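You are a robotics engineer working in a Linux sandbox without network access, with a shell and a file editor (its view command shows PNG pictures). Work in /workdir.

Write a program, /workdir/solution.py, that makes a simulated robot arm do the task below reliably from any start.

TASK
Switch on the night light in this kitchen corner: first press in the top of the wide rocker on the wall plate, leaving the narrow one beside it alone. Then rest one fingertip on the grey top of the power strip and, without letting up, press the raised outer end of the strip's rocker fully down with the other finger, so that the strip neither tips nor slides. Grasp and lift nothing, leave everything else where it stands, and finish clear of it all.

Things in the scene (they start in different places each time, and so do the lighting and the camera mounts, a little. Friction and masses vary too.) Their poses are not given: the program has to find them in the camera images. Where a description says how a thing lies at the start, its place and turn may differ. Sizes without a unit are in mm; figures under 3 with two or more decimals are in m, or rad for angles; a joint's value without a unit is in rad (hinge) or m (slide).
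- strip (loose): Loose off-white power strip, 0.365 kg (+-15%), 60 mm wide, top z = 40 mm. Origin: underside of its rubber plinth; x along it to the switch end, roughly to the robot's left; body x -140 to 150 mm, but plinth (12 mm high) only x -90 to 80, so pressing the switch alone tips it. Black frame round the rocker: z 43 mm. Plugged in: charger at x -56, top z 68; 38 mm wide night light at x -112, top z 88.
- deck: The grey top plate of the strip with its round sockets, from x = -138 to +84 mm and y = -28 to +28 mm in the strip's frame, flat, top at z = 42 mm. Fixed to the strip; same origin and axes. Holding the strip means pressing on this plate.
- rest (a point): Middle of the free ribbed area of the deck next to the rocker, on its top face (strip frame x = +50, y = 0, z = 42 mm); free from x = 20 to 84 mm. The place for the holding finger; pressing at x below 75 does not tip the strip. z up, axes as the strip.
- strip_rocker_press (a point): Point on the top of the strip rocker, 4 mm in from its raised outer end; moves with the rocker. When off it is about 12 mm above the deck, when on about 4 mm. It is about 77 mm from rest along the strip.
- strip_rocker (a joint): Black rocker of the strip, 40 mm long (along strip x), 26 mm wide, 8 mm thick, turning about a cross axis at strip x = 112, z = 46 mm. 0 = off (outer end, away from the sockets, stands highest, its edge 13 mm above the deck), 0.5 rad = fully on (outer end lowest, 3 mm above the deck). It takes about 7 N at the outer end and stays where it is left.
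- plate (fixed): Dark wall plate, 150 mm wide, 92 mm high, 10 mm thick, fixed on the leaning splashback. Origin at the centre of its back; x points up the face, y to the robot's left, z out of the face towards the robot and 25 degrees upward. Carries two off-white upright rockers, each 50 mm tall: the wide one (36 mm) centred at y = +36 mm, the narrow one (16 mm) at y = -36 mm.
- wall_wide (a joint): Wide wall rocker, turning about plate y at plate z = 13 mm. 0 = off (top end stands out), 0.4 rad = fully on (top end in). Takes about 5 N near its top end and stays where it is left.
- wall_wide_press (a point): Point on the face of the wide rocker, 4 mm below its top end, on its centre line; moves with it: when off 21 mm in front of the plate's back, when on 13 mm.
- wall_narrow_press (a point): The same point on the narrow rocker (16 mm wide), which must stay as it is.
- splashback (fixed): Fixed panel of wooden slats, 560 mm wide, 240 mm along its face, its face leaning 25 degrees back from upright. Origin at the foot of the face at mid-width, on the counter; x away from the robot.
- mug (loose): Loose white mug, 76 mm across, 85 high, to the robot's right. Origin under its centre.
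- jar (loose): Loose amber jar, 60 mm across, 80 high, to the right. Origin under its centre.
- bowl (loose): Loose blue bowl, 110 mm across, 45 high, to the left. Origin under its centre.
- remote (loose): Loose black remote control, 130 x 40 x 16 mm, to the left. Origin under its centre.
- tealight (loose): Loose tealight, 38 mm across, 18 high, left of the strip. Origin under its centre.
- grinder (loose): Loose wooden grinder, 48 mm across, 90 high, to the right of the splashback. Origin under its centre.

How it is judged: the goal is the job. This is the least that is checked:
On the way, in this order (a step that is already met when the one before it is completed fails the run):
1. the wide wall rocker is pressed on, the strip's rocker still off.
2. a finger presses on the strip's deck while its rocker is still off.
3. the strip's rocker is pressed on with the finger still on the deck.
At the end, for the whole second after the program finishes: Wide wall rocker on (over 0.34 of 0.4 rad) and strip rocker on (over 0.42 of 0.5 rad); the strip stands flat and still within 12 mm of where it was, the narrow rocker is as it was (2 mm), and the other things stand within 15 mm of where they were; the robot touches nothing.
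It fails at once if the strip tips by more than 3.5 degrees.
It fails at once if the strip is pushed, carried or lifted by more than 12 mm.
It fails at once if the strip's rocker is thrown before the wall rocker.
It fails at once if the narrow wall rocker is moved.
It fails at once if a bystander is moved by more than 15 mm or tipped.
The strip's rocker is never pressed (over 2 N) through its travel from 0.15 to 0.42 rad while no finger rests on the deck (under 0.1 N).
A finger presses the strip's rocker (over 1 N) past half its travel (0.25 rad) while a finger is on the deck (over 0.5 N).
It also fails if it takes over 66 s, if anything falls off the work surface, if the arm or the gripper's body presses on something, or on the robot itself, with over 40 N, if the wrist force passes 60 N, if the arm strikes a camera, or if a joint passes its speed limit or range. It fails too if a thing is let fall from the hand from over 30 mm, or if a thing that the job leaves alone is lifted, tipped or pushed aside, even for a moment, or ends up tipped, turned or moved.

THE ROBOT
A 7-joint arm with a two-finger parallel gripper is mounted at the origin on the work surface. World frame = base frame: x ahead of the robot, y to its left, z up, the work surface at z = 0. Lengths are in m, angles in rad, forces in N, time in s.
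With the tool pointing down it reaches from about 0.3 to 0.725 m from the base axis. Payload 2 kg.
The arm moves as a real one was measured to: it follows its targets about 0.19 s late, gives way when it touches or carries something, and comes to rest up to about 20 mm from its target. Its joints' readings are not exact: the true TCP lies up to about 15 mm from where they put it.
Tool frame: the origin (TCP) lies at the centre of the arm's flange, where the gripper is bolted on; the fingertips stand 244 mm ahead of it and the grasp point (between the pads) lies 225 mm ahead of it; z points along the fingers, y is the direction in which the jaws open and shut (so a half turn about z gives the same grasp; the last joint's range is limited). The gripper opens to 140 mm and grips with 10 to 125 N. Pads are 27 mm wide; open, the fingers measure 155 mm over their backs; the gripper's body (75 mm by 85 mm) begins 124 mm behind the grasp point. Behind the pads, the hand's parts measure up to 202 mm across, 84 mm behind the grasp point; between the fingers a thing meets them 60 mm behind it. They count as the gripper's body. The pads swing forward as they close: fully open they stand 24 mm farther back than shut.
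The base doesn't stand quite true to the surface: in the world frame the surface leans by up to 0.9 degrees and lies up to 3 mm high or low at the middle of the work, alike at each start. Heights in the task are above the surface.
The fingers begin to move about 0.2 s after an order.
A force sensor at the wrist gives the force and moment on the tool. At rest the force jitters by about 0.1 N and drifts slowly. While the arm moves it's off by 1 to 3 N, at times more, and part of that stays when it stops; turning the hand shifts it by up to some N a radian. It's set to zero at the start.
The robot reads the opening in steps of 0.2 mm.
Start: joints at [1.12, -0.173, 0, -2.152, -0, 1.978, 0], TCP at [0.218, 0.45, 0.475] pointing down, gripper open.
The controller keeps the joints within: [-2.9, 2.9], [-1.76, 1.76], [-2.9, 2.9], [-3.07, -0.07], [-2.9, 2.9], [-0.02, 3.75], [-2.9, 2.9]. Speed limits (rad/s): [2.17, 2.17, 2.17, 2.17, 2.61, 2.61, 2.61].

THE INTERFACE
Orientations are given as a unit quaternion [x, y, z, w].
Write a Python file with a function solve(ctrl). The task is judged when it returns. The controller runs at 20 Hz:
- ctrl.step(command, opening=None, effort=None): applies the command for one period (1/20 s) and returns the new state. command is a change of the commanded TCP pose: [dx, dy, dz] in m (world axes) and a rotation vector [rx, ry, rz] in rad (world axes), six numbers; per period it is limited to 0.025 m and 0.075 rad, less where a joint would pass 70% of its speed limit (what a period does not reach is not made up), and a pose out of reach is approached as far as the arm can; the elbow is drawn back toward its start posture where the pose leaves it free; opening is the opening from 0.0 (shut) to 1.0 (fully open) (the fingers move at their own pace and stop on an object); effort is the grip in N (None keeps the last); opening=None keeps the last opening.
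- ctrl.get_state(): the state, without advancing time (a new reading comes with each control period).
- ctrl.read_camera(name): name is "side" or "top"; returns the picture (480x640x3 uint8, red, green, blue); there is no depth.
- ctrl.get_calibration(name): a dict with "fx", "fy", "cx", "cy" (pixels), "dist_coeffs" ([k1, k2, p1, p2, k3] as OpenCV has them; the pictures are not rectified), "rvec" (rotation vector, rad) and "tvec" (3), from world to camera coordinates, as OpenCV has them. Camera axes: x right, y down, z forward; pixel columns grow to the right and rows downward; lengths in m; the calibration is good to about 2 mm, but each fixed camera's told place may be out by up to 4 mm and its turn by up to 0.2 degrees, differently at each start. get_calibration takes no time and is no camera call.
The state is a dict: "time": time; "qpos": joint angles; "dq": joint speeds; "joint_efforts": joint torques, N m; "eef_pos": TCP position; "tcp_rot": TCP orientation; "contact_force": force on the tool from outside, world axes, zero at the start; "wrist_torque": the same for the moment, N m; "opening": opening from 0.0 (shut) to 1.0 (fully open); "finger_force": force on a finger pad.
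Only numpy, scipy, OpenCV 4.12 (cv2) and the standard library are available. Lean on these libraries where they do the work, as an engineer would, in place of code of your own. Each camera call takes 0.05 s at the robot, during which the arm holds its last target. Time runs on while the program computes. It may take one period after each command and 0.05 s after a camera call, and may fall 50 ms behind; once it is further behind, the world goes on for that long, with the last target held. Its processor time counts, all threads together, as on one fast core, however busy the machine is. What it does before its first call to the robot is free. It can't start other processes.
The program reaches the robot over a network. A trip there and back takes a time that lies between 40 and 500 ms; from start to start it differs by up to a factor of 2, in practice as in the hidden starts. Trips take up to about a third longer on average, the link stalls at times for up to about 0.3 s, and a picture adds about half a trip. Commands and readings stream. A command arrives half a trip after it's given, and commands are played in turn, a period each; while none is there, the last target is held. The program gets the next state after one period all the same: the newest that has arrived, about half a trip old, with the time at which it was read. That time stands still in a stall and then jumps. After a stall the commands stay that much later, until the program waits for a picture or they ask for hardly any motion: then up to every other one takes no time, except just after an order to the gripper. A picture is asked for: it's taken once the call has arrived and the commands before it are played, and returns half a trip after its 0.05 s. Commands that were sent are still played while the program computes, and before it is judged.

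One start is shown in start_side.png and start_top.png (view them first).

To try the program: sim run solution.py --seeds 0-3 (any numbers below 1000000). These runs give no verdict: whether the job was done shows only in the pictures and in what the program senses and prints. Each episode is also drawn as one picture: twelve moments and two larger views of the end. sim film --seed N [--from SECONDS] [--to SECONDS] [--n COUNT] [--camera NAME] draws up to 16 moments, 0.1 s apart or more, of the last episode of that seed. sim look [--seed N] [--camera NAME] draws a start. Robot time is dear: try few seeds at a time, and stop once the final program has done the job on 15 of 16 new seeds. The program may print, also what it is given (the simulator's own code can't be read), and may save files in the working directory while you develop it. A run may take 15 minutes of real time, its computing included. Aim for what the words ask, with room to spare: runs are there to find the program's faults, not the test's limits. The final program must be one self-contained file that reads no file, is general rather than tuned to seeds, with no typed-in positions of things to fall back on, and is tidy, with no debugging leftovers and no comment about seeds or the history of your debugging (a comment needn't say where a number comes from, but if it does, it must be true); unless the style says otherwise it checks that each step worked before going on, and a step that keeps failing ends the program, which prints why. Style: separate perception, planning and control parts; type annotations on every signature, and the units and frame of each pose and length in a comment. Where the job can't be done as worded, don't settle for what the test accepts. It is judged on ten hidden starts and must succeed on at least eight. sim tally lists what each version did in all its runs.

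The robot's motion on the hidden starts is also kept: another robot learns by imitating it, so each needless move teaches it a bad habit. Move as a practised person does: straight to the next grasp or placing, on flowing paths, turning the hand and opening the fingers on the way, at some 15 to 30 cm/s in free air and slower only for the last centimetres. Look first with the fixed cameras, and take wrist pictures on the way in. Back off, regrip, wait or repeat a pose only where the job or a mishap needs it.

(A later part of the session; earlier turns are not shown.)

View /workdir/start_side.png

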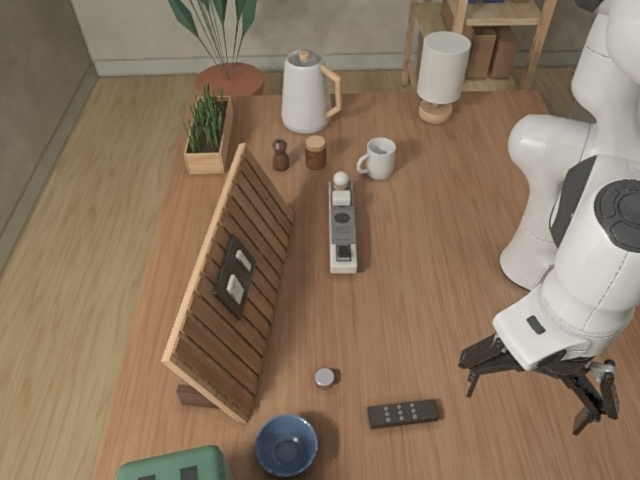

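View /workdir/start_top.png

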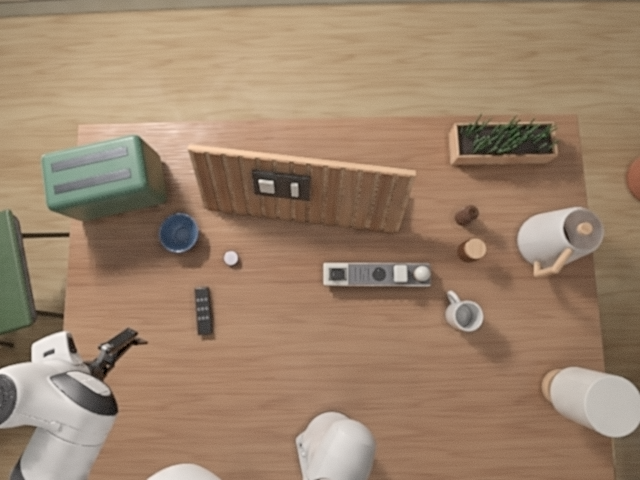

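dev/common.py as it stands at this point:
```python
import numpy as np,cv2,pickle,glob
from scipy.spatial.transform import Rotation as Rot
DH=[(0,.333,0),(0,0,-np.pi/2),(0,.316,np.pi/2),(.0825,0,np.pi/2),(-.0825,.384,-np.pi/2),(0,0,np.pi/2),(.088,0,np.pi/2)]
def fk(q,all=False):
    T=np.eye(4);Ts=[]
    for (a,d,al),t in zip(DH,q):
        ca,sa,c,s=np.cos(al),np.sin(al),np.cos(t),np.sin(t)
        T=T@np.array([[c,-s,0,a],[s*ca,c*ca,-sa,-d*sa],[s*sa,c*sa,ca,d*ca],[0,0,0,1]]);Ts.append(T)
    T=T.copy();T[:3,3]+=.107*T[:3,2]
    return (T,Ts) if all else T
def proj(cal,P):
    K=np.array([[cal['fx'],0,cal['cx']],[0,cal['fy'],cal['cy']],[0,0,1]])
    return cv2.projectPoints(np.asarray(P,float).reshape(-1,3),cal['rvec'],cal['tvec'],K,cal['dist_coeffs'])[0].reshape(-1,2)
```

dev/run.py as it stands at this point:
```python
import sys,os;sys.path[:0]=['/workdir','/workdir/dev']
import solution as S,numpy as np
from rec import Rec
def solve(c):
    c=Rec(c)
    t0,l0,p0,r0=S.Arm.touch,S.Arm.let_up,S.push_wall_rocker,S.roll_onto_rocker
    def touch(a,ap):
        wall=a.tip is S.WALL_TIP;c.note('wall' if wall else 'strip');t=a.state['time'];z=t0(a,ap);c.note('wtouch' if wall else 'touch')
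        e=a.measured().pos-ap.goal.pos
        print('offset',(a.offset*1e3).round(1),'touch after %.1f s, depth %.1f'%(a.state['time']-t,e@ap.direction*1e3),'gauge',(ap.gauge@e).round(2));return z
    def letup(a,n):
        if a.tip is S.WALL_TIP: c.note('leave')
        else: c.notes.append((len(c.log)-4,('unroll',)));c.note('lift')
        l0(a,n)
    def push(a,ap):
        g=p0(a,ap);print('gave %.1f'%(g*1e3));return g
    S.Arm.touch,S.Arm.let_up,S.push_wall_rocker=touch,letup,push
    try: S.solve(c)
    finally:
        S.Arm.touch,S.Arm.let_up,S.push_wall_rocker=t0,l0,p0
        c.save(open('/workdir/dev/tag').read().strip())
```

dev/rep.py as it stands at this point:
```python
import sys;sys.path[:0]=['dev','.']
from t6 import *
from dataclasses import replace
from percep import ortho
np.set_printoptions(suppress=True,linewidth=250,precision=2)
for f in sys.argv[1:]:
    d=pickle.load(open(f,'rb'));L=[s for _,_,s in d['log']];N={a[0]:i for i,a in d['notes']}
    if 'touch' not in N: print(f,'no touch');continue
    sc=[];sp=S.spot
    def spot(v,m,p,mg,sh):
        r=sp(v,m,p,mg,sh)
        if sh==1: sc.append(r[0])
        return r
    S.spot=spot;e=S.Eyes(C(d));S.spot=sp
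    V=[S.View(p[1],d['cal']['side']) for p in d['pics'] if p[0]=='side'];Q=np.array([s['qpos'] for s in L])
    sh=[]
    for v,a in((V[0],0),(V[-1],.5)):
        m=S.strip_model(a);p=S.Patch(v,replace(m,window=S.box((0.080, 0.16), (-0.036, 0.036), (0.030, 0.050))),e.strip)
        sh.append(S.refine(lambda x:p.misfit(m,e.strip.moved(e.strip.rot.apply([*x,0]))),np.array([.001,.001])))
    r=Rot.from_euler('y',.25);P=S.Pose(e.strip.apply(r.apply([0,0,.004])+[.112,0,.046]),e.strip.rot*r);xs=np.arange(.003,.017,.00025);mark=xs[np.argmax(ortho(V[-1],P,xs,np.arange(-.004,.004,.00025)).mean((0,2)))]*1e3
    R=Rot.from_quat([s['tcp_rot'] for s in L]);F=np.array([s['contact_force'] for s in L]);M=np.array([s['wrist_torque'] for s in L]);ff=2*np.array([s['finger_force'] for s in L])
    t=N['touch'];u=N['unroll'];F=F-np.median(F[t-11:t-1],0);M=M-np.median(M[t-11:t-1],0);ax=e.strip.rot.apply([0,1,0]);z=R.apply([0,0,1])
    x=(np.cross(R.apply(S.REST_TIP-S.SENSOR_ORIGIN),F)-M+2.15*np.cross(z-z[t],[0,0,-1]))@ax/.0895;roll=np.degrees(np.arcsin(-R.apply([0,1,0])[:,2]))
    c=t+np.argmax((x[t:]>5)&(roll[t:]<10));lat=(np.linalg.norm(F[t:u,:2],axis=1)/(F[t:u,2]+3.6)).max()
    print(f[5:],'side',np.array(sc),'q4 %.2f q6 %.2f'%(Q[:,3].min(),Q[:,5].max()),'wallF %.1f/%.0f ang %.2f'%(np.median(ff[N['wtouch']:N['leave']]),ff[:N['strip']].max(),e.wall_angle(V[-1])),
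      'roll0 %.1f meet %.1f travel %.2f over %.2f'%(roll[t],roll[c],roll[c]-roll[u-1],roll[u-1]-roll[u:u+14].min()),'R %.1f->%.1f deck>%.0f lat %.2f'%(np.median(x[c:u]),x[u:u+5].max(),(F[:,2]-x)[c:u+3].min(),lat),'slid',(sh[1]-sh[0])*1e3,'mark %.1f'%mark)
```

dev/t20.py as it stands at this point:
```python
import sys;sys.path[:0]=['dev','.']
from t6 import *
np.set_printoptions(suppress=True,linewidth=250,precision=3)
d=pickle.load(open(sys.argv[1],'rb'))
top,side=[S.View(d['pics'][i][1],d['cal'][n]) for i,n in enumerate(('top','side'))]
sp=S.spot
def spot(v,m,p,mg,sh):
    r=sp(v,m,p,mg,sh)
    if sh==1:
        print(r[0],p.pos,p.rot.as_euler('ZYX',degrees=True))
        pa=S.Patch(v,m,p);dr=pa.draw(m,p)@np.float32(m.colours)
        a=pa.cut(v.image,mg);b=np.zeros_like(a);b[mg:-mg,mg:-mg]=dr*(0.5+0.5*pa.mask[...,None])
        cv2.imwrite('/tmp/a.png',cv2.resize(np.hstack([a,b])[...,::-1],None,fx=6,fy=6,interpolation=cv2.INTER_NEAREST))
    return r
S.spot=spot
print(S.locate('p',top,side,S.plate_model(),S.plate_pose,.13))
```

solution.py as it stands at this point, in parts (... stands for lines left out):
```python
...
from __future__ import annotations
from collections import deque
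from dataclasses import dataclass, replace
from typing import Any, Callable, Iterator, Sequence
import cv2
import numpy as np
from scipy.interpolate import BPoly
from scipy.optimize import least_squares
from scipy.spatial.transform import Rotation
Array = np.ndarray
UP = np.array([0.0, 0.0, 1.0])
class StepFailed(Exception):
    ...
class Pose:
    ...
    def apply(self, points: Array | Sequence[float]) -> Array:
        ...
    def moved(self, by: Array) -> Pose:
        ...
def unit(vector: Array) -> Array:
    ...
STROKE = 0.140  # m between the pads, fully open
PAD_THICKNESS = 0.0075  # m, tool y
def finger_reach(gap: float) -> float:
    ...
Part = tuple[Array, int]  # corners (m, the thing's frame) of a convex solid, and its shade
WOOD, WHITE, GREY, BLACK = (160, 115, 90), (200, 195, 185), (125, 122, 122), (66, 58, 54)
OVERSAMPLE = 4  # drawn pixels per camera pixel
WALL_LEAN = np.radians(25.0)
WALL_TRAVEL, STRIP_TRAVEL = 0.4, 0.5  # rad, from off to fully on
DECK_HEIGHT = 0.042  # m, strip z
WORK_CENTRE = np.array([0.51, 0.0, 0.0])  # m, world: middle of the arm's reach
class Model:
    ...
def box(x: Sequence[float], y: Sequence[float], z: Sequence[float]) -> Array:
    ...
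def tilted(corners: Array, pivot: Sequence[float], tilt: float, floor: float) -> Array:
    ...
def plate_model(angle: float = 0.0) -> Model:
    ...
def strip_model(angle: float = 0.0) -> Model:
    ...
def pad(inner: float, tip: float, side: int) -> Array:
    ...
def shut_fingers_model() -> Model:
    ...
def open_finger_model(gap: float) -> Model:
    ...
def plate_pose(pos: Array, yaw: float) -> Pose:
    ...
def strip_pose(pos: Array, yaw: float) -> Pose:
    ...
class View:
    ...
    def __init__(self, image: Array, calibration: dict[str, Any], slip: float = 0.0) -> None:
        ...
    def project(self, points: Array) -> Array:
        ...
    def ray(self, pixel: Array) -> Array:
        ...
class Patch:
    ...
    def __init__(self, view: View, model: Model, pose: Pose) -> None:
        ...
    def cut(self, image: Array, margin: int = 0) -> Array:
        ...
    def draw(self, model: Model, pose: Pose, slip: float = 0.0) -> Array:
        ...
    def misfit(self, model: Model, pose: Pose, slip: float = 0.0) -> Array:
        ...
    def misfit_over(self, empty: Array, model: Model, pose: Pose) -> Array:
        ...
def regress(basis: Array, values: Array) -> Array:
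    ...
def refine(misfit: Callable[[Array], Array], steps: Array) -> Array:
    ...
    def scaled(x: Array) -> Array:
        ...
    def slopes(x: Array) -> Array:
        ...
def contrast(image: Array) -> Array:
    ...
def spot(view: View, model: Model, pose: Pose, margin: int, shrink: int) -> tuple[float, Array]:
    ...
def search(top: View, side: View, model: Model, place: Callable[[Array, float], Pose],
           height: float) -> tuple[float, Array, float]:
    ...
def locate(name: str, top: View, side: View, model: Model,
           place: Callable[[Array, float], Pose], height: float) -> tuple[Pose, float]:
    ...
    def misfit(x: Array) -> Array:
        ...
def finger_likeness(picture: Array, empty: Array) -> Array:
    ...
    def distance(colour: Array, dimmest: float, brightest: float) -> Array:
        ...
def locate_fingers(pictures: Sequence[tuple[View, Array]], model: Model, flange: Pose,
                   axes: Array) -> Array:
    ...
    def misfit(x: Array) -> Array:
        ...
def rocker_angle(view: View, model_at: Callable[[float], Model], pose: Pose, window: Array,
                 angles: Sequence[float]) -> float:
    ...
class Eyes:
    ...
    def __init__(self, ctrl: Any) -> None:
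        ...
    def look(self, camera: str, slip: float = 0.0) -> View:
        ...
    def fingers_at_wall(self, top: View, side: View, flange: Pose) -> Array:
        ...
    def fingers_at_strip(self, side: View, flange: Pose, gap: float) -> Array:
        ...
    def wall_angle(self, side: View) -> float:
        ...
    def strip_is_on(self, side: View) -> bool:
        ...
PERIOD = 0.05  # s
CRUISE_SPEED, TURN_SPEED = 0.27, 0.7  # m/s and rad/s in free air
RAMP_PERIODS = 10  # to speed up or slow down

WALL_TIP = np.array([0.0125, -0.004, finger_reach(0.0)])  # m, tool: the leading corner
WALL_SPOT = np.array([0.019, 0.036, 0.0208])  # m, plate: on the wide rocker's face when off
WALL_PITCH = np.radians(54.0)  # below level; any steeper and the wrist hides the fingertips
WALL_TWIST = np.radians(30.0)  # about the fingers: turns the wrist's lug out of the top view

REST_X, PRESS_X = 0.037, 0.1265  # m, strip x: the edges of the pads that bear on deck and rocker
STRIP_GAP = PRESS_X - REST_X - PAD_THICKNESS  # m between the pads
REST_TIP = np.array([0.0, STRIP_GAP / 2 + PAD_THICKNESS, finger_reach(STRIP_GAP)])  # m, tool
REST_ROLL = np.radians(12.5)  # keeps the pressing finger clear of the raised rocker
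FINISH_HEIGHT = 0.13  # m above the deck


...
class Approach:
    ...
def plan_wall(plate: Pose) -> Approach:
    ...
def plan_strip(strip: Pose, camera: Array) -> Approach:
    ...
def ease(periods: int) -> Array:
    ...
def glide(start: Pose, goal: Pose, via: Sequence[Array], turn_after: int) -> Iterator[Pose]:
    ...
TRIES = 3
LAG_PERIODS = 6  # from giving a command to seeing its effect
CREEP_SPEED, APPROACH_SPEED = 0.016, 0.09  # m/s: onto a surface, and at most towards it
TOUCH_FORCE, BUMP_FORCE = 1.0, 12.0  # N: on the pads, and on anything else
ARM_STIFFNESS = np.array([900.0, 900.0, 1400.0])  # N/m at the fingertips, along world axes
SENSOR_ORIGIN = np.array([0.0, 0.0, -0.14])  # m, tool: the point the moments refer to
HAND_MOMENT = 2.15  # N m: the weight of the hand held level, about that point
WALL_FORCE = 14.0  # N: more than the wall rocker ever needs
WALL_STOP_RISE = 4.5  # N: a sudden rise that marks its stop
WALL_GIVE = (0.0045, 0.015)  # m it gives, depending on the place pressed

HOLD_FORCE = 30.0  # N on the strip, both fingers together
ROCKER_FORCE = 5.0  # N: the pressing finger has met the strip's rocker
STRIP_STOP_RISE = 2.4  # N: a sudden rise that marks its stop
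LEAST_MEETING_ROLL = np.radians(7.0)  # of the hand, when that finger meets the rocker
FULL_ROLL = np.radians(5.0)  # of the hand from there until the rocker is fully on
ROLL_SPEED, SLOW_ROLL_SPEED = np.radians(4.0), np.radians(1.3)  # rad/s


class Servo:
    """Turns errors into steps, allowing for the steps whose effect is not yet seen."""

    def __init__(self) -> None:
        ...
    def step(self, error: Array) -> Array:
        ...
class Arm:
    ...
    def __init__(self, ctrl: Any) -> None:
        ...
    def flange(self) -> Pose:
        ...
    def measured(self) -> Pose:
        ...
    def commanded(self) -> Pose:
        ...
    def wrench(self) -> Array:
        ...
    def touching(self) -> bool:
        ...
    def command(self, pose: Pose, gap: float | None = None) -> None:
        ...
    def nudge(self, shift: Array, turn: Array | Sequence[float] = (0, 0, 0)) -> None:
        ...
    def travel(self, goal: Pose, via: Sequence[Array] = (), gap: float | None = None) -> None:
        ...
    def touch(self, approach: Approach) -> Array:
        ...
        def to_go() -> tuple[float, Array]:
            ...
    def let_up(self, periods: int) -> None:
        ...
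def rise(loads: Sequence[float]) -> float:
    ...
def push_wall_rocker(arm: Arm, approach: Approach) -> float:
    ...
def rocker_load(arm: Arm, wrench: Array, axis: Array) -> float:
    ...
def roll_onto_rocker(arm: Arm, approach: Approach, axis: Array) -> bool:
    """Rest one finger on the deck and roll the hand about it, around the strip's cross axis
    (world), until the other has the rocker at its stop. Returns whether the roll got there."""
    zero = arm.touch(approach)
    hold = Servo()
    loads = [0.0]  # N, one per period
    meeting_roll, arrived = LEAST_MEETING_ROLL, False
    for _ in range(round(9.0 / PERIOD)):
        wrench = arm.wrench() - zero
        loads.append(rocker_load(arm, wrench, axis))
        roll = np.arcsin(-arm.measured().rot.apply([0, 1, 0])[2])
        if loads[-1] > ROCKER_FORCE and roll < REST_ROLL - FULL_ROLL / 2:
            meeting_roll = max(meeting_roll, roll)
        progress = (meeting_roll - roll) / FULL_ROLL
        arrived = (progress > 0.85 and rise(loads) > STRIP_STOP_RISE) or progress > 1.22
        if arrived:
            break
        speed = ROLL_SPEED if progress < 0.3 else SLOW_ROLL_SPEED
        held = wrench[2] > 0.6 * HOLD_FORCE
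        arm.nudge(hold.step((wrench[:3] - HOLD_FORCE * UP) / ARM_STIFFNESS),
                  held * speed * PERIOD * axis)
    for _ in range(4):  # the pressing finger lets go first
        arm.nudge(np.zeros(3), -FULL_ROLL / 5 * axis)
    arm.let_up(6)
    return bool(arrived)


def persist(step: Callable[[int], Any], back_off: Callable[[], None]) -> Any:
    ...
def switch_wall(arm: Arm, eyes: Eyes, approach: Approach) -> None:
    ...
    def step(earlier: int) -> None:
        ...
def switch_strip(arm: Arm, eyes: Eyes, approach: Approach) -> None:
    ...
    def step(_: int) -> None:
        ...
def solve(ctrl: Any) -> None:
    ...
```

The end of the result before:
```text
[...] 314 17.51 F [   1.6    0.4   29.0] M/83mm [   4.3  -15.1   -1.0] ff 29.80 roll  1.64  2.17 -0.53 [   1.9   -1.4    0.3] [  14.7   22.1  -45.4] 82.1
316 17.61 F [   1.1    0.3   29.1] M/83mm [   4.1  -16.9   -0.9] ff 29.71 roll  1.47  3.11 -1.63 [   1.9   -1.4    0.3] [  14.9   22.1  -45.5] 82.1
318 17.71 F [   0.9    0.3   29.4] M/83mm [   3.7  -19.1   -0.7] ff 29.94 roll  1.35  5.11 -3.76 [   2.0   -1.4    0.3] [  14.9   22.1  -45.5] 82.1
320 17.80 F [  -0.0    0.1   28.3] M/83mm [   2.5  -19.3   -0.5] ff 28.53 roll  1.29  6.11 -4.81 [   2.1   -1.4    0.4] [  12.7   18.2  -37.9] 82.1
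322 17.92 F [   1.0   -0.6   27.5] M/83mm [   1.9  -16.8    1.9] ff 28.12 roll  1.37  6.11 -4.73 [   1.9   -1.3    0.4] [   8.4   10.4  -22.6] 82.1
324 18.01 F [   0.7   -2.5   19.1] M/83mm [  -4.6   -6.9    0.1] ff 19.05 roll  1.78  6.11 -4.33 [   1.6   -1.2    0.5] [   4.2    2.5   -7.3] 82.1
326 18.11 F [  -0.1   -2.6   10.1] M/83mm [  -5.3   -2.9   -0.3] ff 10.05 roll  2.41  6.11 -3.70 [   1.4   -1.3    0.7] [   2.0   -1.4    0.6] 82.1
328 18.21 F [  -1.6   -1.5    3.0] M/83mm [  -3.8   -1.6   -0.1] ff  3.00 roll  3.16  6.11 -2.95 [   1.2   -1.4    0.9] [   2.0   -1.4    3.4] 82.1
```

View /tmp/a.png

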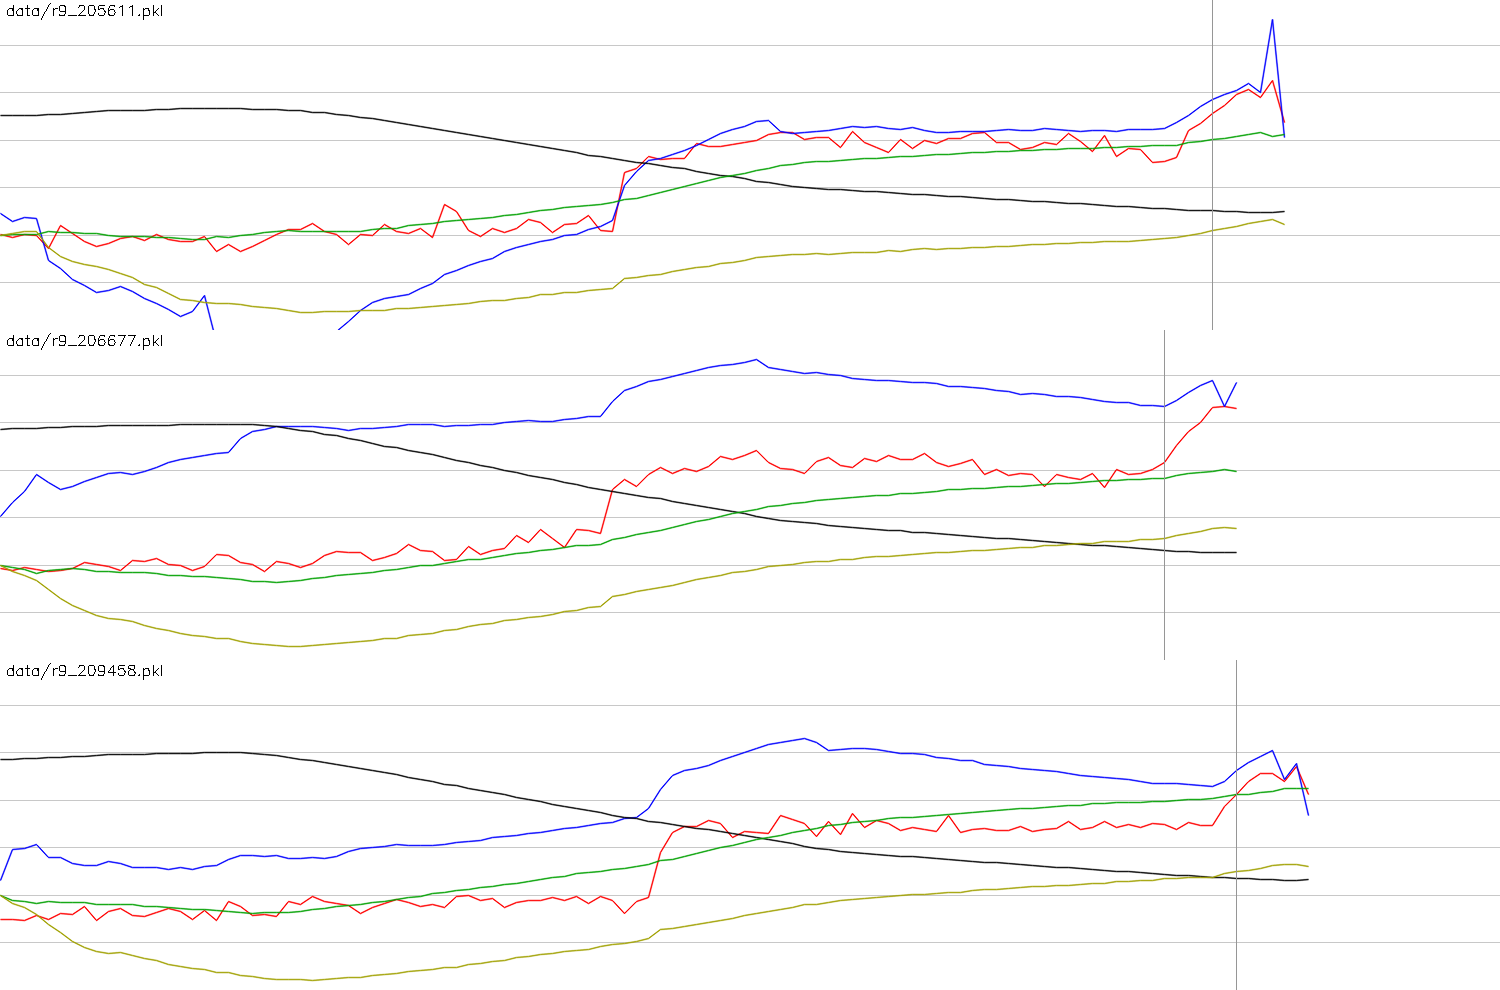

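```bash
cd /workdir && cat > dev/t24.py <<'E'
import sys;sys.path[:0]=['dev','.']
from common import *
import solution as S
for f in sys.argv[1:]:
    d=pickle.load(open(f,'rb'));L=[s for _,_,s in d['log']];N={a[0]:i for i,a in d['notes']}
    if 'touch' not in N: continue
    R=Rot.from_quat([s['tcp_rot'] for s in L]);F=np.array([s['contact_force'] for s in L]);M=np.array([s['wrist_torque'] for s in L]);T=np.array([s['time'] for s in L])
    t=N['touch'];u=N['unroll'];F=F-np.median(F[t-11:t-1],0);M=M-np.median(M[t-11:t-1],0);y=-R[t].apply([0,1,0]);ax=Rot.from_euler('z',np.arctan2(y[1],y[0])).apply([0,1,0]);z=R.apply([0,0,1])
    x=(np.cross(R.apply(S.REST_TIP-S.SENSOR_ORIGIN),F)-M+2.15*np.cross(z-z[t],[0,0,-1]))@ax/.0895;roll=np.degrees(np.arcsin(-R.apply([0,1,0])[:,2]))
    c=t+np.argmax((x[t:]>5)&(roll[t:]<10));tr=roll[c]-roll
    I=[i for i in range(t,u) if T[i]>T[i-1]];r=np.array([S.rise(x[I[:k+1]]) for k in range(len(I))]);I=np.array(I)
    k=(tr[I]>3.6)&(tr[I]<tr[u-1]-.35)
    print(f[5:],'travel %.2f lever %.1f mm  plateau max rise %.1f  before meeting max %.1f'%(tr[u-1],np.radians(tr[u-1]-.15)*89.5/.511,r[k].max(),x[t+15:c-1].max()))
E
OMP_NUM_THREADS=1 python3 dev/t24.py data/r[4-9]*
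```

```text
r4_196973.pkl travel 4.85 lever 14.4 mm  plateau max rise 0.9  before meeting max 1.8
r4_200352.pkl travel 4.77 lever 14.1 mm  plateau max rise 0.8  before meeting max 1.7
r4_203291.pkl travel 4.93 lever 14.6 mm  plateau max rise -0.0  before meeting max 0.3
r4_211670.pkl travel 4.88 lever 14.5 mm  plateau max rise 0.5  before meeting max 1.7
r5_176310.pkl travel 5.03 lever 14.9 mm  plateau max rise 0.2  before meeting max 1.9
r5_182308.pkl travel 4.75 lever 14.1 mm  plateau max rise 0.5  before meeting max 2.2
r5_198274.pkl travel 5.92 lever 17.6 mm  plateau max rise 1.1  before meeting max 1.2
r5_224239.pkl travel 4.92 lever 14.6 mm  plateau max rise -0.0  before meeting max 1.0
r6_198274.pkl travel 4.59 lever 13.6 mm  plateau max rise 0.2  before meeting max 1.8
r6_224239.pkl travel 5.17 lever 15.3 mm  plateau max rise 0.5  before meeting max 2.5
r7_186064.pkl travel 5.05 lever 15.0 mm  plateau max rise 1.0  before meeting max 1.9
r7_200742.pkl travel 4.69 lever 13.9 mm  plateau max rise -0.6  before meeting max 1.8
r7_206240.pkl travel 4.83 lever 14.3 mm  plateau max rise 0.7  before meeting max 3.1
r7_213263.pkl travel 4.83 lever 14.3 mm  plateau max rise 0.3  before meeting max 1.7
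r8_177578.pkl travel 5.34 lever 15.9 mm  plateau max rise 0.7  before meeting max 0.8
r8_195388.pkl travel 5.10 lever 15.1 mm  plateau max rise 0.6  before meeting max 2.7
r8_215512.pkl travel 4.89 lever 14.5 mm  plateau max rise -0.0  before meeting max 2.3
r9_205611.pkl travel 5.27 lever 15.6 mm  plateau max rise 0.7  before meeting max 3.2
r9_206677.pkl travel 6.13 lever 18.3 mm  plateau max rise 0.4  before meeting max 3.8
r9_209458.pkl travel 5.70 lever 17.0 mm  plateau max rise 0.5  before meeting max -0.0
```

```bash
cd /workdir && python3 - <<'E'
s=open('solution.py').read()
def r(a,b):
    global s
    assert s.count(a)==1,a
    s=s.replace(a,b)
r("REST_X, PRESS_X = 0.037, 0.1265  # m, strip x: the edges of the pads that bear on deck and rocker",
  "REST_X, PRESS_X = 0.0355, 0.125  # m, strip x: the edges of the pads that bear on deck and rocker")
r('''LEAST_MEETING_ROLL = np.radians(7.0)  # of the hand, when that finger meets the rocker
FULL_ROLL = np.radians(5.0)  # of the hand from there until the rocker is fully on
''','''MEETING_ROLL = np.radians([6.8, 8.4])  # rad: range of the hand's roll when the two meet
FULL_ROLL = np.radians([3.7, 6.2])  # rad: range of the roll from there to the rocker's stop
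''')
r("meeting_roll, arrived = LEAST_MEETING_ROLL, False","meeting_roll, arrived = MEETING_ROLL[0], False")
r("roll < REST_ROLL - FULL_ROLL / 2:","roll < MEETING_ROLL[1]:")
r('''        progress = (meeting_roll - roll) / FULL_ROLL
        arrived = (progress > 0.85 and rise(loads) > STRIP_STOP_RISE) or progress > 1.22
''','''        rolled = meeting_roll - roll
        arrived = rolled > (FULL_ROLL[0] if rise(loads) > STRIP_STOP_RISE else FULL_ROLL[1])
''')
r("if progress < 0.3 else","if rolled < FULL_ROLL[0] / 3 else")
r("-FULL_ROLL / 5 * axis)","-FULL_ROLL[0] / 4 * axis)")
open('solution.py','w').write(s)
E
sed -i 's/if sh==1: sc.append/if sh==1 and mg>10: sc.append/' dev/rep.py
sed -n '/^def roll_onto_rocker/,/^def persist/p' solution.py; md5sum solution.py; echo ra > dev/tag; sim run dev/run.py --seeds 300-303 2>&1 | tail -60; export OMP_NUM_THREADS=1; python3 dev/rep.py data/ra*; python3 dev/t24.py data/ra*
```

```text
def roll_onto_rocker(arm: Arm, approach: Approach, axis: Array) -> bool:
    """Rest one finger on the deck and roll the hand about it, around the strip's cross axis
    (world), until the other has the rocker at its stop. Returns whether the roll got there."""
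    zero = arm.touch(approach)
    hold = Servo()
    loads = [0.0]  # N, one per period
    meeting_roll, arrived = MEETING_ROLL[0], False
    for _ in range(round(9.0 / PERIOD)):
        wrench = arm.wrench() - zero
        loads.append(rocker_load(arm, wrench, axis))
        roll = np.arcsin(-arm.measured().rot.apply([0, 1, 0])[2])
        if loads[-1] > ROCKER_FORCE and roll < MEETING_ROLL[1]:
            meeting_roll = max(meeting_roll, roll)
        rolled = meeting_roll - roll
        arrived = rolled > (FULL_ROLL[0] if rise(loads) > STRIP_STOP_RISE else FULL_ROLL[1])
        if arrived:
            break
        speed = ROLL_SPEED if rolled < FULL_ROLL[0] / 3 else SLOW_ROLL_SPEED
        held = wrench[2] > 0.6 * HOLD_FORCE
        arm.nudge(hold.step((wrench[:3] - HOLD_FORCE * UP) / ARM_STIFFNESS),
                  held * speed * PERIOD * axis)
    for _ in range(4):  # the pressing finger lets go first
        arm.nudge(np.zeros(3), -FULL_ROLL[0] / 4 * axis)
    arm.let_up(6)
    return bool(arrived)


def persist(step: Callable[[int], Any], back_off: Callable[[], None]) -> Any:
cf645161849cdcb6dfff1a648ee71d85  solution.py
seed 300: ran (21.02 s, 0.57 s of it while the program computed)
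  peaks (forces smoothed over 0.04 s; joint_speed as a share of its limit): {'wrist_N': 33.99, 'joint_speed': 0.31}
  printed:
    offset [-5.8  2.4 -6.9] touch after 2.0 s, depth -0.4 gauge [-0.07 -0.14]
    gave 6.0
    offset [-7.7  3.1 -7.2] touch after 2.9 s, depth 2.2 gauge [ 0.41 -0.41]
    Both rockers are on.
    saved ra 223774
seed 301: ran (20.41 s, 0.83 s of it while the program computed)
  peaks (forces smoothed over 0.04 s; joint_speed as a share of its limit): {'wrist_N': 29.64, 'joint_speed': 0.42}
  printed:
    offset [-4.5 -0.4 -6.7] touch after 2.1 s, depth -0.9 gauge [-0.17 -0.04]
    gave 7.2
    offset [-3.9  1.9 -9. ] touch after 3.0 s, depth 6.1 gauge [-0.15  0.05]
    Both rockers are on.
    saved ra 176180
seed 302: ran (21.1 s, 0.71 s of it while the program computed)
  peaks (forces smoothed over 0.04 s; joint_speed as a share of its limit): {'wrist_N': 29.73, 'joint_speed': 0.34}
  printed:
    offset [-3.5  3.7 -8.5] touch after 2.0 s, depth -2.9 gauge [ 0.17 -0.04]
    gave 7.3
    offset [-3.9  5.3 -9.8] touch after 2.3 s, depth -1.0 gauge [-0.23 -0.08]
    Both rockers are on.
    saved ra 172013
seed 303: ran (22.53 s, 0.91 s of it while the program computed)
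  peaks (forces smoothed over 0.04 s; joint_speed as a share of its limit): {'wrist_N': 30.71, 'joint_speed': 0.35}
  printed:
    offset [ -6.7  -0.1 -10.7] touch after 2.6 s, depth -1.2 gauge [-0.39 -0.05]
    gave 6.2
    offset [ -8.7   2.3 -12.7] touch after 2.5 s, depth 2.2 gauge [ 0.14 -0.16]
    Both rockers are on.
    saved ra 207584
seed 300 drawn, picture: /workdir/pics/film_45_300.png
seed 301 drawn, picture: /workdir/pics/film_45_301.png
seed 302 drawn, picture: /workdir/pics/film_45_302.png
seed 303 drawn, picture: /workdir/pics/film_45_303.png
4 run
ra_172013.pkl side [0.87 0.92] q4 -2.80 q6 3.10 wallF 7.2/15 ang 0.40 roll0 13.0 meet 7.6 travel 5.15 over 0.14 R 9.8->16.3 deck>14 lat 0.30 slid [0.15 0.05] mark 12.8
ra_176180.pkl side [0.79 0.95] q4 -2.92 q6 3.14 wallF 6.7/17 ang 0.40 roll0 12.5 meet 7.6 travel 4.81 over 0.13 R 11.8->16.2 deck>13 lat 0.40 slid [0.01 0.02] mark 12.3
ra_207584.pkl side [0.9  0.93] q4 -2.67 q6 3.08 wallF 7.5/16 ang 0.36 roll0 11.8 meet 7.9 travel 4.81 over 0.12 R 11.7->17.2 deck>13 lat 0.33 slid [-0.02  0.02] mark 12.3
ra_223774.pkl side [0.91 0.9 ] q4 -2.75 q6 3.11 wallF 7.6/15 ang 0.40 roll0 12.7 meet 7.6 travel 4.53 over 0.14 R 8.6->13.5 deck>17 lat 0.31 slid [-0.15  0.06] mark 12.8
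ra_172013.pkl travel 5.15 lever 15.3 mm  plateau max rise -0.2  before meeting max 2.2
ra_176180.pkl travel 4.81 lever 14.2 mm  plateau max rise 0.3  before meeting max 1.9
ra_207584.pkl travel 4.81 lever 14.2 mm  plateau max rise 0.8  before meeting max 1.0
ra_223774.pkl travel 4.53 lever 13.4 mm  plateau max rise -0.3  before meeting max 0.0
```

```bash
cd /workdir && echo rb > dev/tag; sim run dev/run.py --seeds 304-307 2>&1 | tail -60; export OMP_NUM_THREADS=1; python3 dev/rep.py data/rb*; python3 dev/t24.py data/rb*
```

```text
seed 304: ran (21.78 s, 0.78 s of it while the program computed)
  peaks (forces smoothed over 0.04 s; joint_speed as a share of its limit): {'wrist_N': 34.13, 'joint_speed': 0.39}
  printed:
    offset [-8.   6.1  3.1] touch after 2.2 s, depth -1.7 gauge [ 0.06 -0.07]
    gave 7.9
    offset [-6.9  7.5  1.5] touch after 3.1 s, depth 7.9 gauge [-0.1   0.02]
    Both rockers are on.
    saved rb 186173
seed 305: ran (21.38 s, 0.49 s of it while the program computed)
  peaks (forces smoothed over 0.04 s; joint_speed as a share of its limit): {'wrist_N': 29.83, 'joint_speed': 0.31}
  printed:
    offset [-6. 12.  8.] touch after 2.4 s, depth -0.3 gauge [0.18 0.34]
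    gave 6.0
    offset [-5.7 11.5  8.4] touch after 2.6 s, depth 2.1 gauge [-0.05  0.06]
    Both rockers are on.
    saved rb 193528
seed 306: ran (21.52 s, 0.77 s of it while the program computed)
  peaks (forces smoothed over 0.04 s; joint_speed as a share of its limit): {'wrist_N': 29.63, 'joint_speed': 0.41}
  printed:
    offset [-7.2 -0.2 -3.3] touch after 2.2 s, depth -0.6 gauge [-0.03 -0.01]
    gave 6.1
    offset [-6.8  2.7 -6.2] touch after 3.2 s, depth 10.0 gauge [-0.06  0.07]
    Both rockers are on.
    saved rb 202818
seed 307: ran (22.97 s, 0.64 s of it while the program computed)
  peaks (forces smoothed over 0.04 s; joint_speed as a share of its limit): {'wrist_N': 33.51, 'joint_speed': 0.27}
  printed:
    offset [ -4.    4.5 -12.4] touch after 2.1 s, depth -0.6 gauge [-0.11  0.  ]
    gave 7.0
    offset [ -6.5   5.5 -13. ] touch after 3.2 s, depth 3.5 gauge [ 0.19 -0.36]
    Both rockers are on.
    saved rb 171549
seed 304 drawn, picture: /workdir/pics/film_49_304.png
seed 305 drawn, picture: /workdir/pics/film_49_305.png
seed 306 drawn, picture: /workdir/pics/film_49_306.png
seed 307 drawn, picture: /workdir/pics/film_49_307.png
4 run
rb_171549.pkl side [0.82 0.92] q4 -2.78 q6 3.09 wallF 6.7/15 ang 0.40 roll0 12.6 meet 7.9 travel 5.01 over 0.28 R 12.1->18.0 deck>12 lat 0.31 slid [0. 0.] mark 12.3
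rb_186173.pkl side [0.58 0.92] q4 -2.95 q6 3.13 wallF 9.9/16 ang 0.40 roll0 12.3 meet 7.4 travel 4.48 over 0.13 R 11.2->17.3 deck>13 lat 0.41 slid [-0.75 -0.28] mark 12.8
rb_193528.pkl side [0.68 0.92] q4 -2.93 q6 3.15 wallF 8.1/19 ang 0.40 roll0 13.1 meet 7.5 travel 5.19 over 0.38 R 10.6->16.9 deck>13 lat 0.44 slid [-0.06 -0.08] mark 12.0
rb_202818.pkl side [0.83 0.94] q4 -2.72 q6 3.11 wallF 7.6/15 ang 0.36 roll0 12.5 meet 7.3 travel 4.48 over 0.23 R 12.3->17.7 deck>11 lat 0.38 slid [-0.36 -0.25] mark 12.8
rb_171549.pkl travel 5.01 lever 14.8 mm  plateau max rise -0.1  before meeting max 3.2
rb_186173.pkl travel 4.48 lever 13.2 mm  plateau max rise 1.0  before meeting max 1.5
rb_193528.pkl travel 5.19 lever 15.4 mm  plateau max rise 1.1  before meeting max 0.8
rb_202818.pkl travel 4.48 lever 13.2 mm  plateau max rise 0.7  before meeting max 2.5
```

```bash
cd /workdir && sim run solution.py --seeds 308-311 2>&1 | tail -40
```

```text
seed 308: ran (21.45 s, 0.36 s of it while the program computed)
  peaks (forces smoothed over 0.04 s; joint_speed as a share of its limit): {'wrist_N': 32.51, 'joint_speed': 0.31}
  printed:
    Both rockers are on.
seed 309: ran (21.16 s, 0.46 s of it while the program computed)
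  peaks (forces smoothed over 0.04 s; joint_speed as a share of its limit): {'wrist_N': 34.52, 'joint_speed': 0.32}
  printed:
    Both rockers are on.
seed 310: ran (21.45 s, 0.42 s of it while the program computed)
  peaks (forces smoothed over 0.04 s; joint_speed as a share of its limit): {'wrist_N': 29.26, 'joint_speed': 0.32}
  printed:
    Both rockers are on.
seed 311: ran (21.56 s, 0.41 s of it while the program computed)
  peaks (forces smoothed over 0.04 s; joint_speed as a share of its limit): {'wrist_N': 29.61, 'joint_speed': 0.32}
  printed:
    Both rockers are on.
seed 308 drawn, picture: /workdir/pics/film_53_308.png
seed 309 drawn, picture: /workdir/pics/film_53_309.png
seed 310 drawn, picture: /workdir/pics/film_53_310.png
seed 311 drawn, picture: /workdir/pics/film_53_311.png
4 run
```

```bash
cd /workdir && sim run solution.py --seeds 312-315 2>&1 | tail -40
```

View /workdir/pics/film_53_309.png

```text
seed 312: ran (21.56 s, 0.52 s of it while the program computed)
  peaks (forces smoothed over 0.04 s; joint_speed as a share of its limit): {'wrist_N': 29.24, 'joint_speed': 0.43}
  printed:
    Both rockers are on.
seed 313: ran (20.92 s, 0.53 s of it while the program computed)
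  peaks (forces smoothed over 0.04 s; joint_speed as a share of its limit): {'wrist_N': 29.69, 'joint_speed': 0.29}
  printed:
    Both rockers are on.
seed 314: ran (20.14 s, 0.42 s of it while the program computed)
  peaks (forces smoothed over 0.04 s; joint_speed as a share of its limit): {'wrist_N': 29.61, 'joint_speed': 0.35}
  printed:
    Both rockers are on.
seed 315: ran (19.38 s, 0.39 s of it while the program computed)
  peaks (forces smoothed over 0.04 s; joint_speed as a share of its limit): {'wrist_N': 29.27, 'joint_speed': 0.42}
  printed:
    Both rockers are on.
seed 312 drawn, picture: /workdir/pics/film_57_312.png
seed 313 drawn, picture: /workdir/pics/film_57_313.png
seed 314 drawn, picture: /workdir/pics/film_57_314.png
seed 315 drawn, picture: /workdir/pics/film_57_315.png
4 run
```

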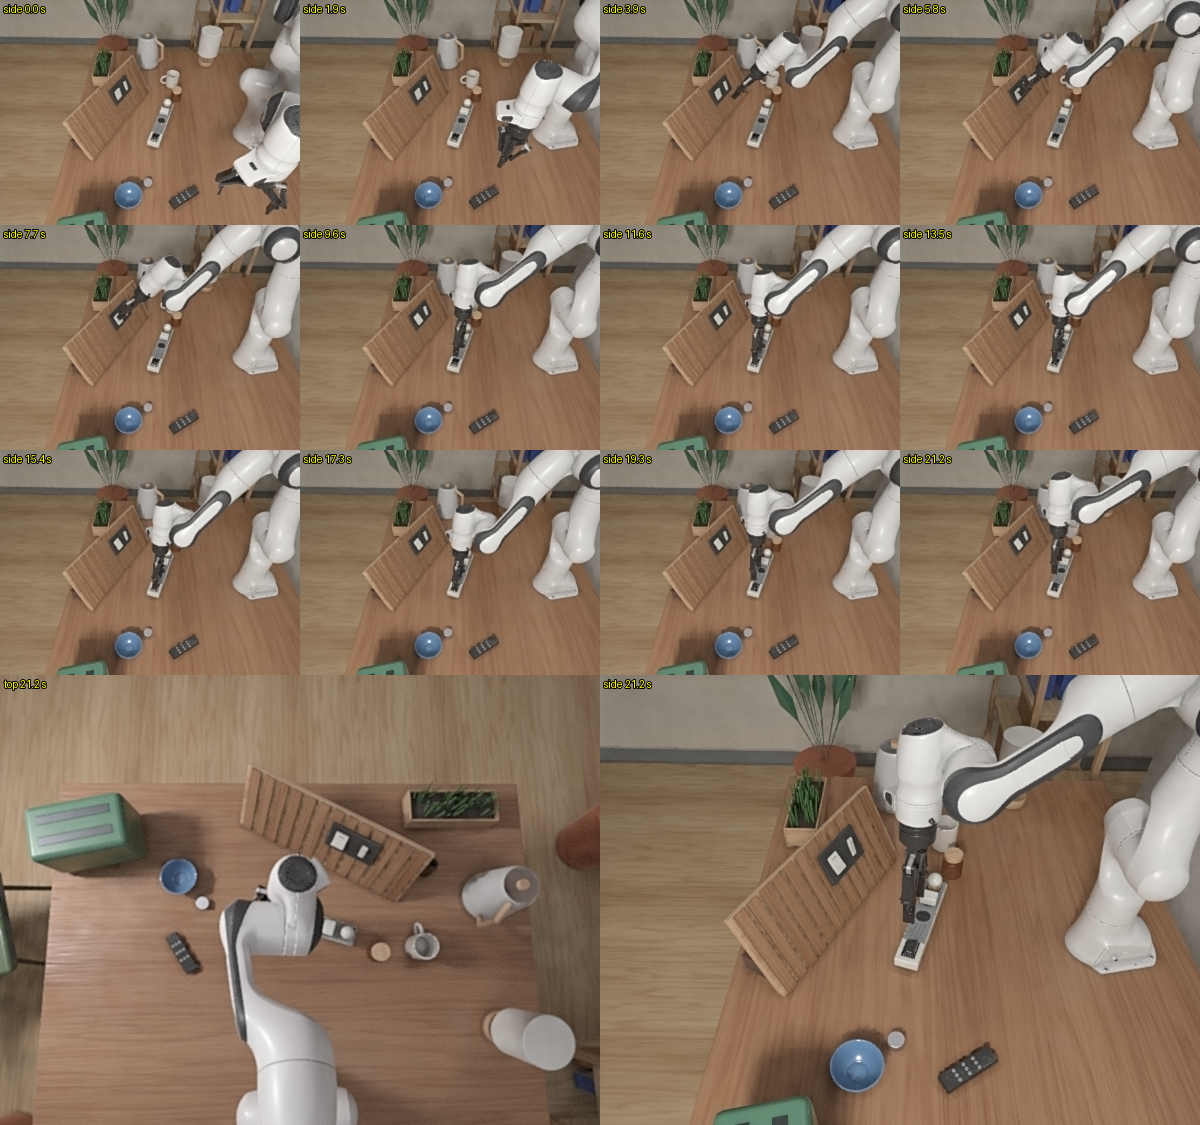

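```bash
cd /workdir && python3 - <<'E'
import cv2,glob,numpy as np
T=[]
for s in range(300,316):
    im=cv2.imread(glob.glob(f'pics/film_*_{s}.png')[-1]);a=im[:225,:300];b=im[450:675,900:1200]
    d=np.clip(cv2.absdiff(a,b).max(2).astype(int)*4-40,0,255)[...,None]/255
    o=np.uint8(a*(1-d*.8)+d*.8*np.array([255,0,255]));o=cv2.resize(o,None,fx=1.5,fy=1.5);cv2.putText(o,str(s),(5,330),0,.7,(255,255,255),2);T.append(o)
cv2.imwrite('/tmp/a.png',np.vstack([np.hstack(T[i:i+4]) for i in range(0,16,4)]))
E
md5sum solution.py; awk '{if(length>100)print NR}' solution.py; sim tally
```

View /tmp/a.png

```text
cf645161849cdcb6dfff1a648ee71d85  solution.py
version 1, dev/cap.py: 9 runs, on seeds 0-8; peak wrist force 0 N, highest fall 0 mm, largest shift of a thing to be left alone 0 mm
version 2, dev/probe1.py: 1 runs, on seeds 4; peak wrist force 22 N, highest fall 0 mm, largest shift of a thing to be left alone 0 mm
version 3, dev/run.py: 5 runs, on seeds 0-1,4-5,8; peak wrist force 64 N, highest fall 0 mm, largest shift of a thing to be left alone 1 mm
version 4, dev/run.py: 34 runs, on seeds 1,3,5-6,8,11-12,22,25-26,31,35,100-107,207,258,300-307; peak wrist force 34 N, highest fall 0 mm, largest shift of a thing to be left alone 1 mm
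version 5, solution.py as it stands: 8 runs, on seeds 308-315; peak wrist force 34 N, highest fall 0 mm, largest shift of a thing to be left alone 1 mm
```

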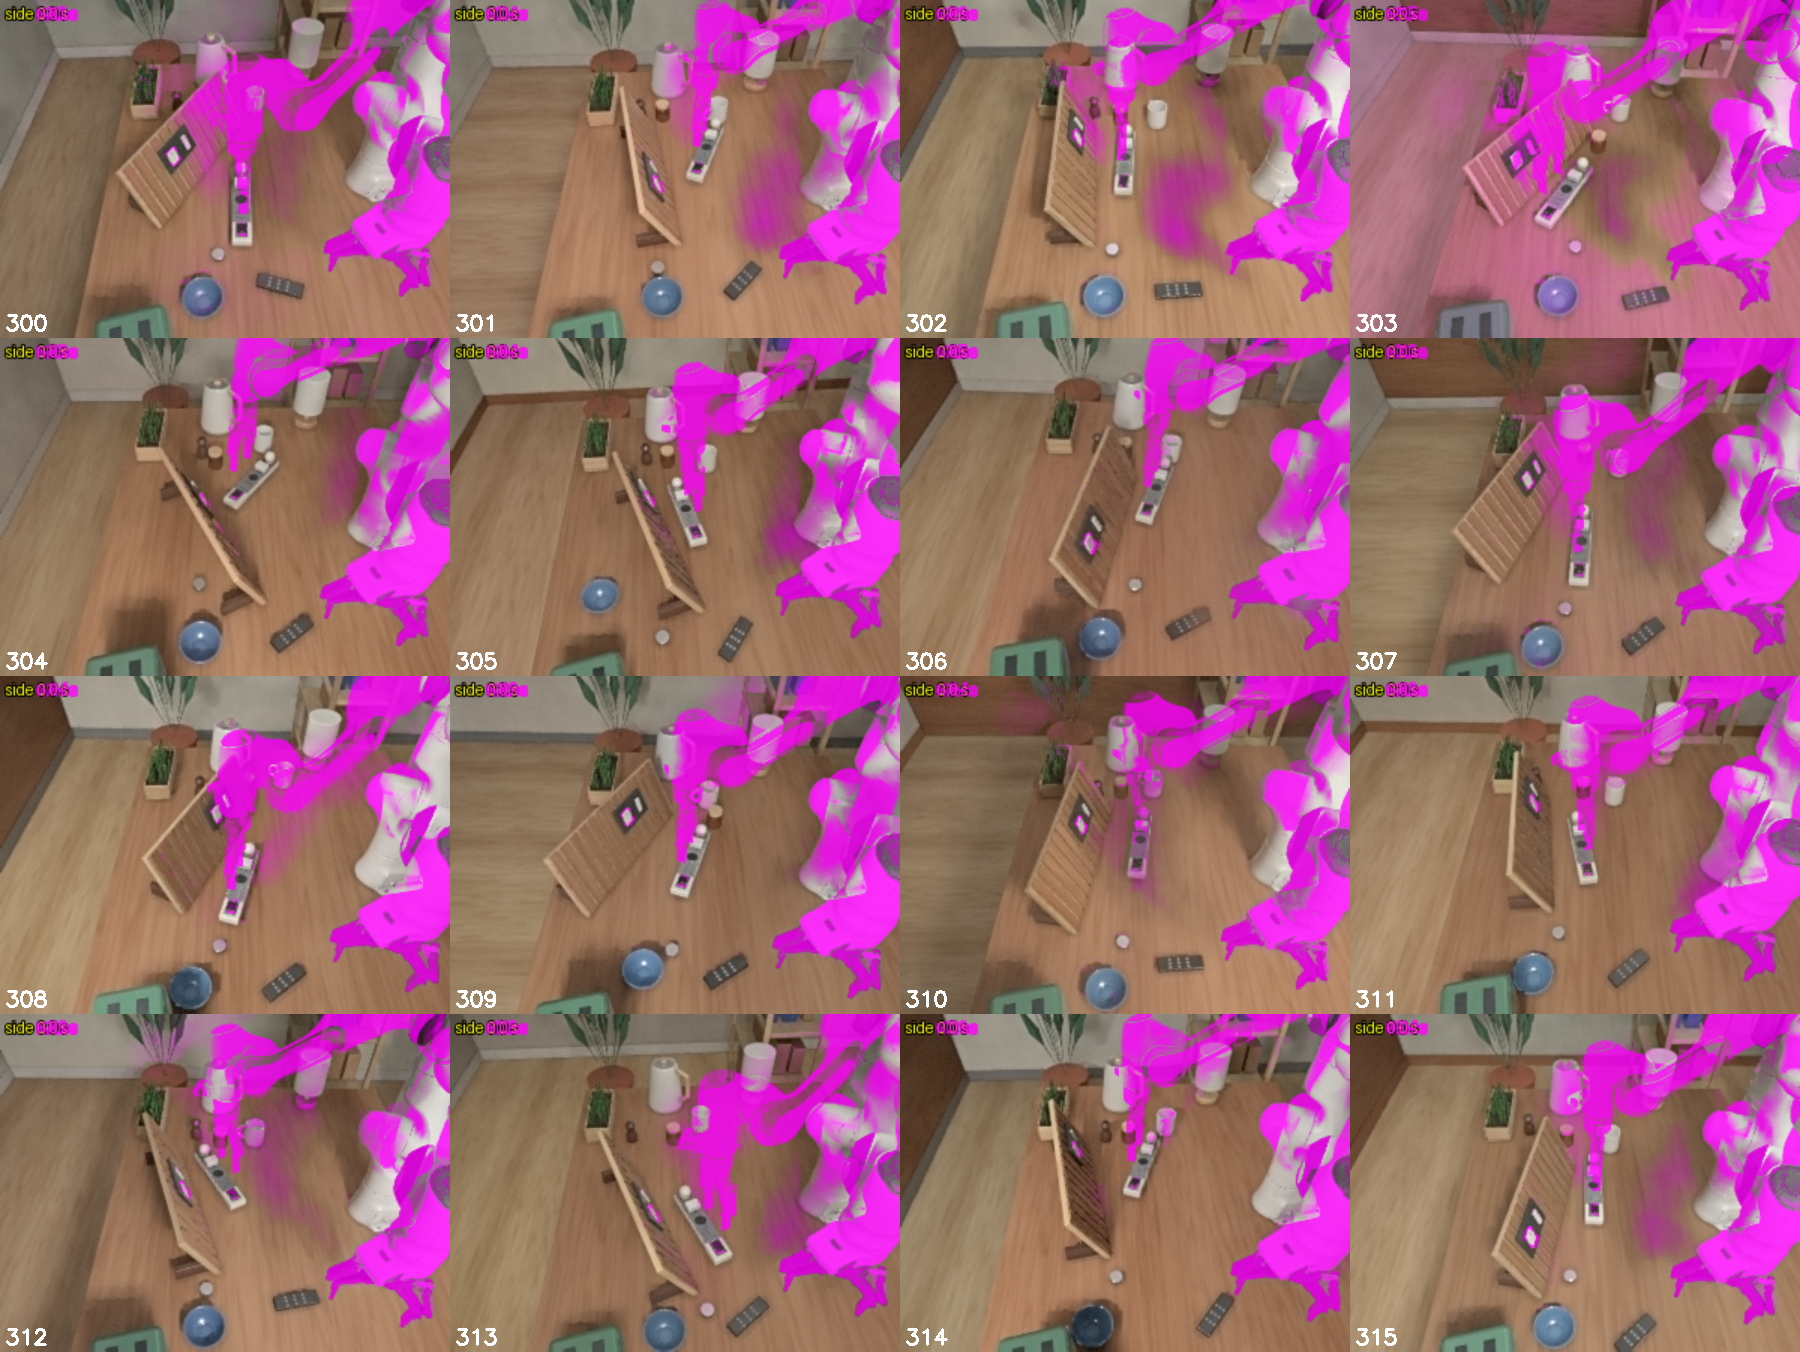

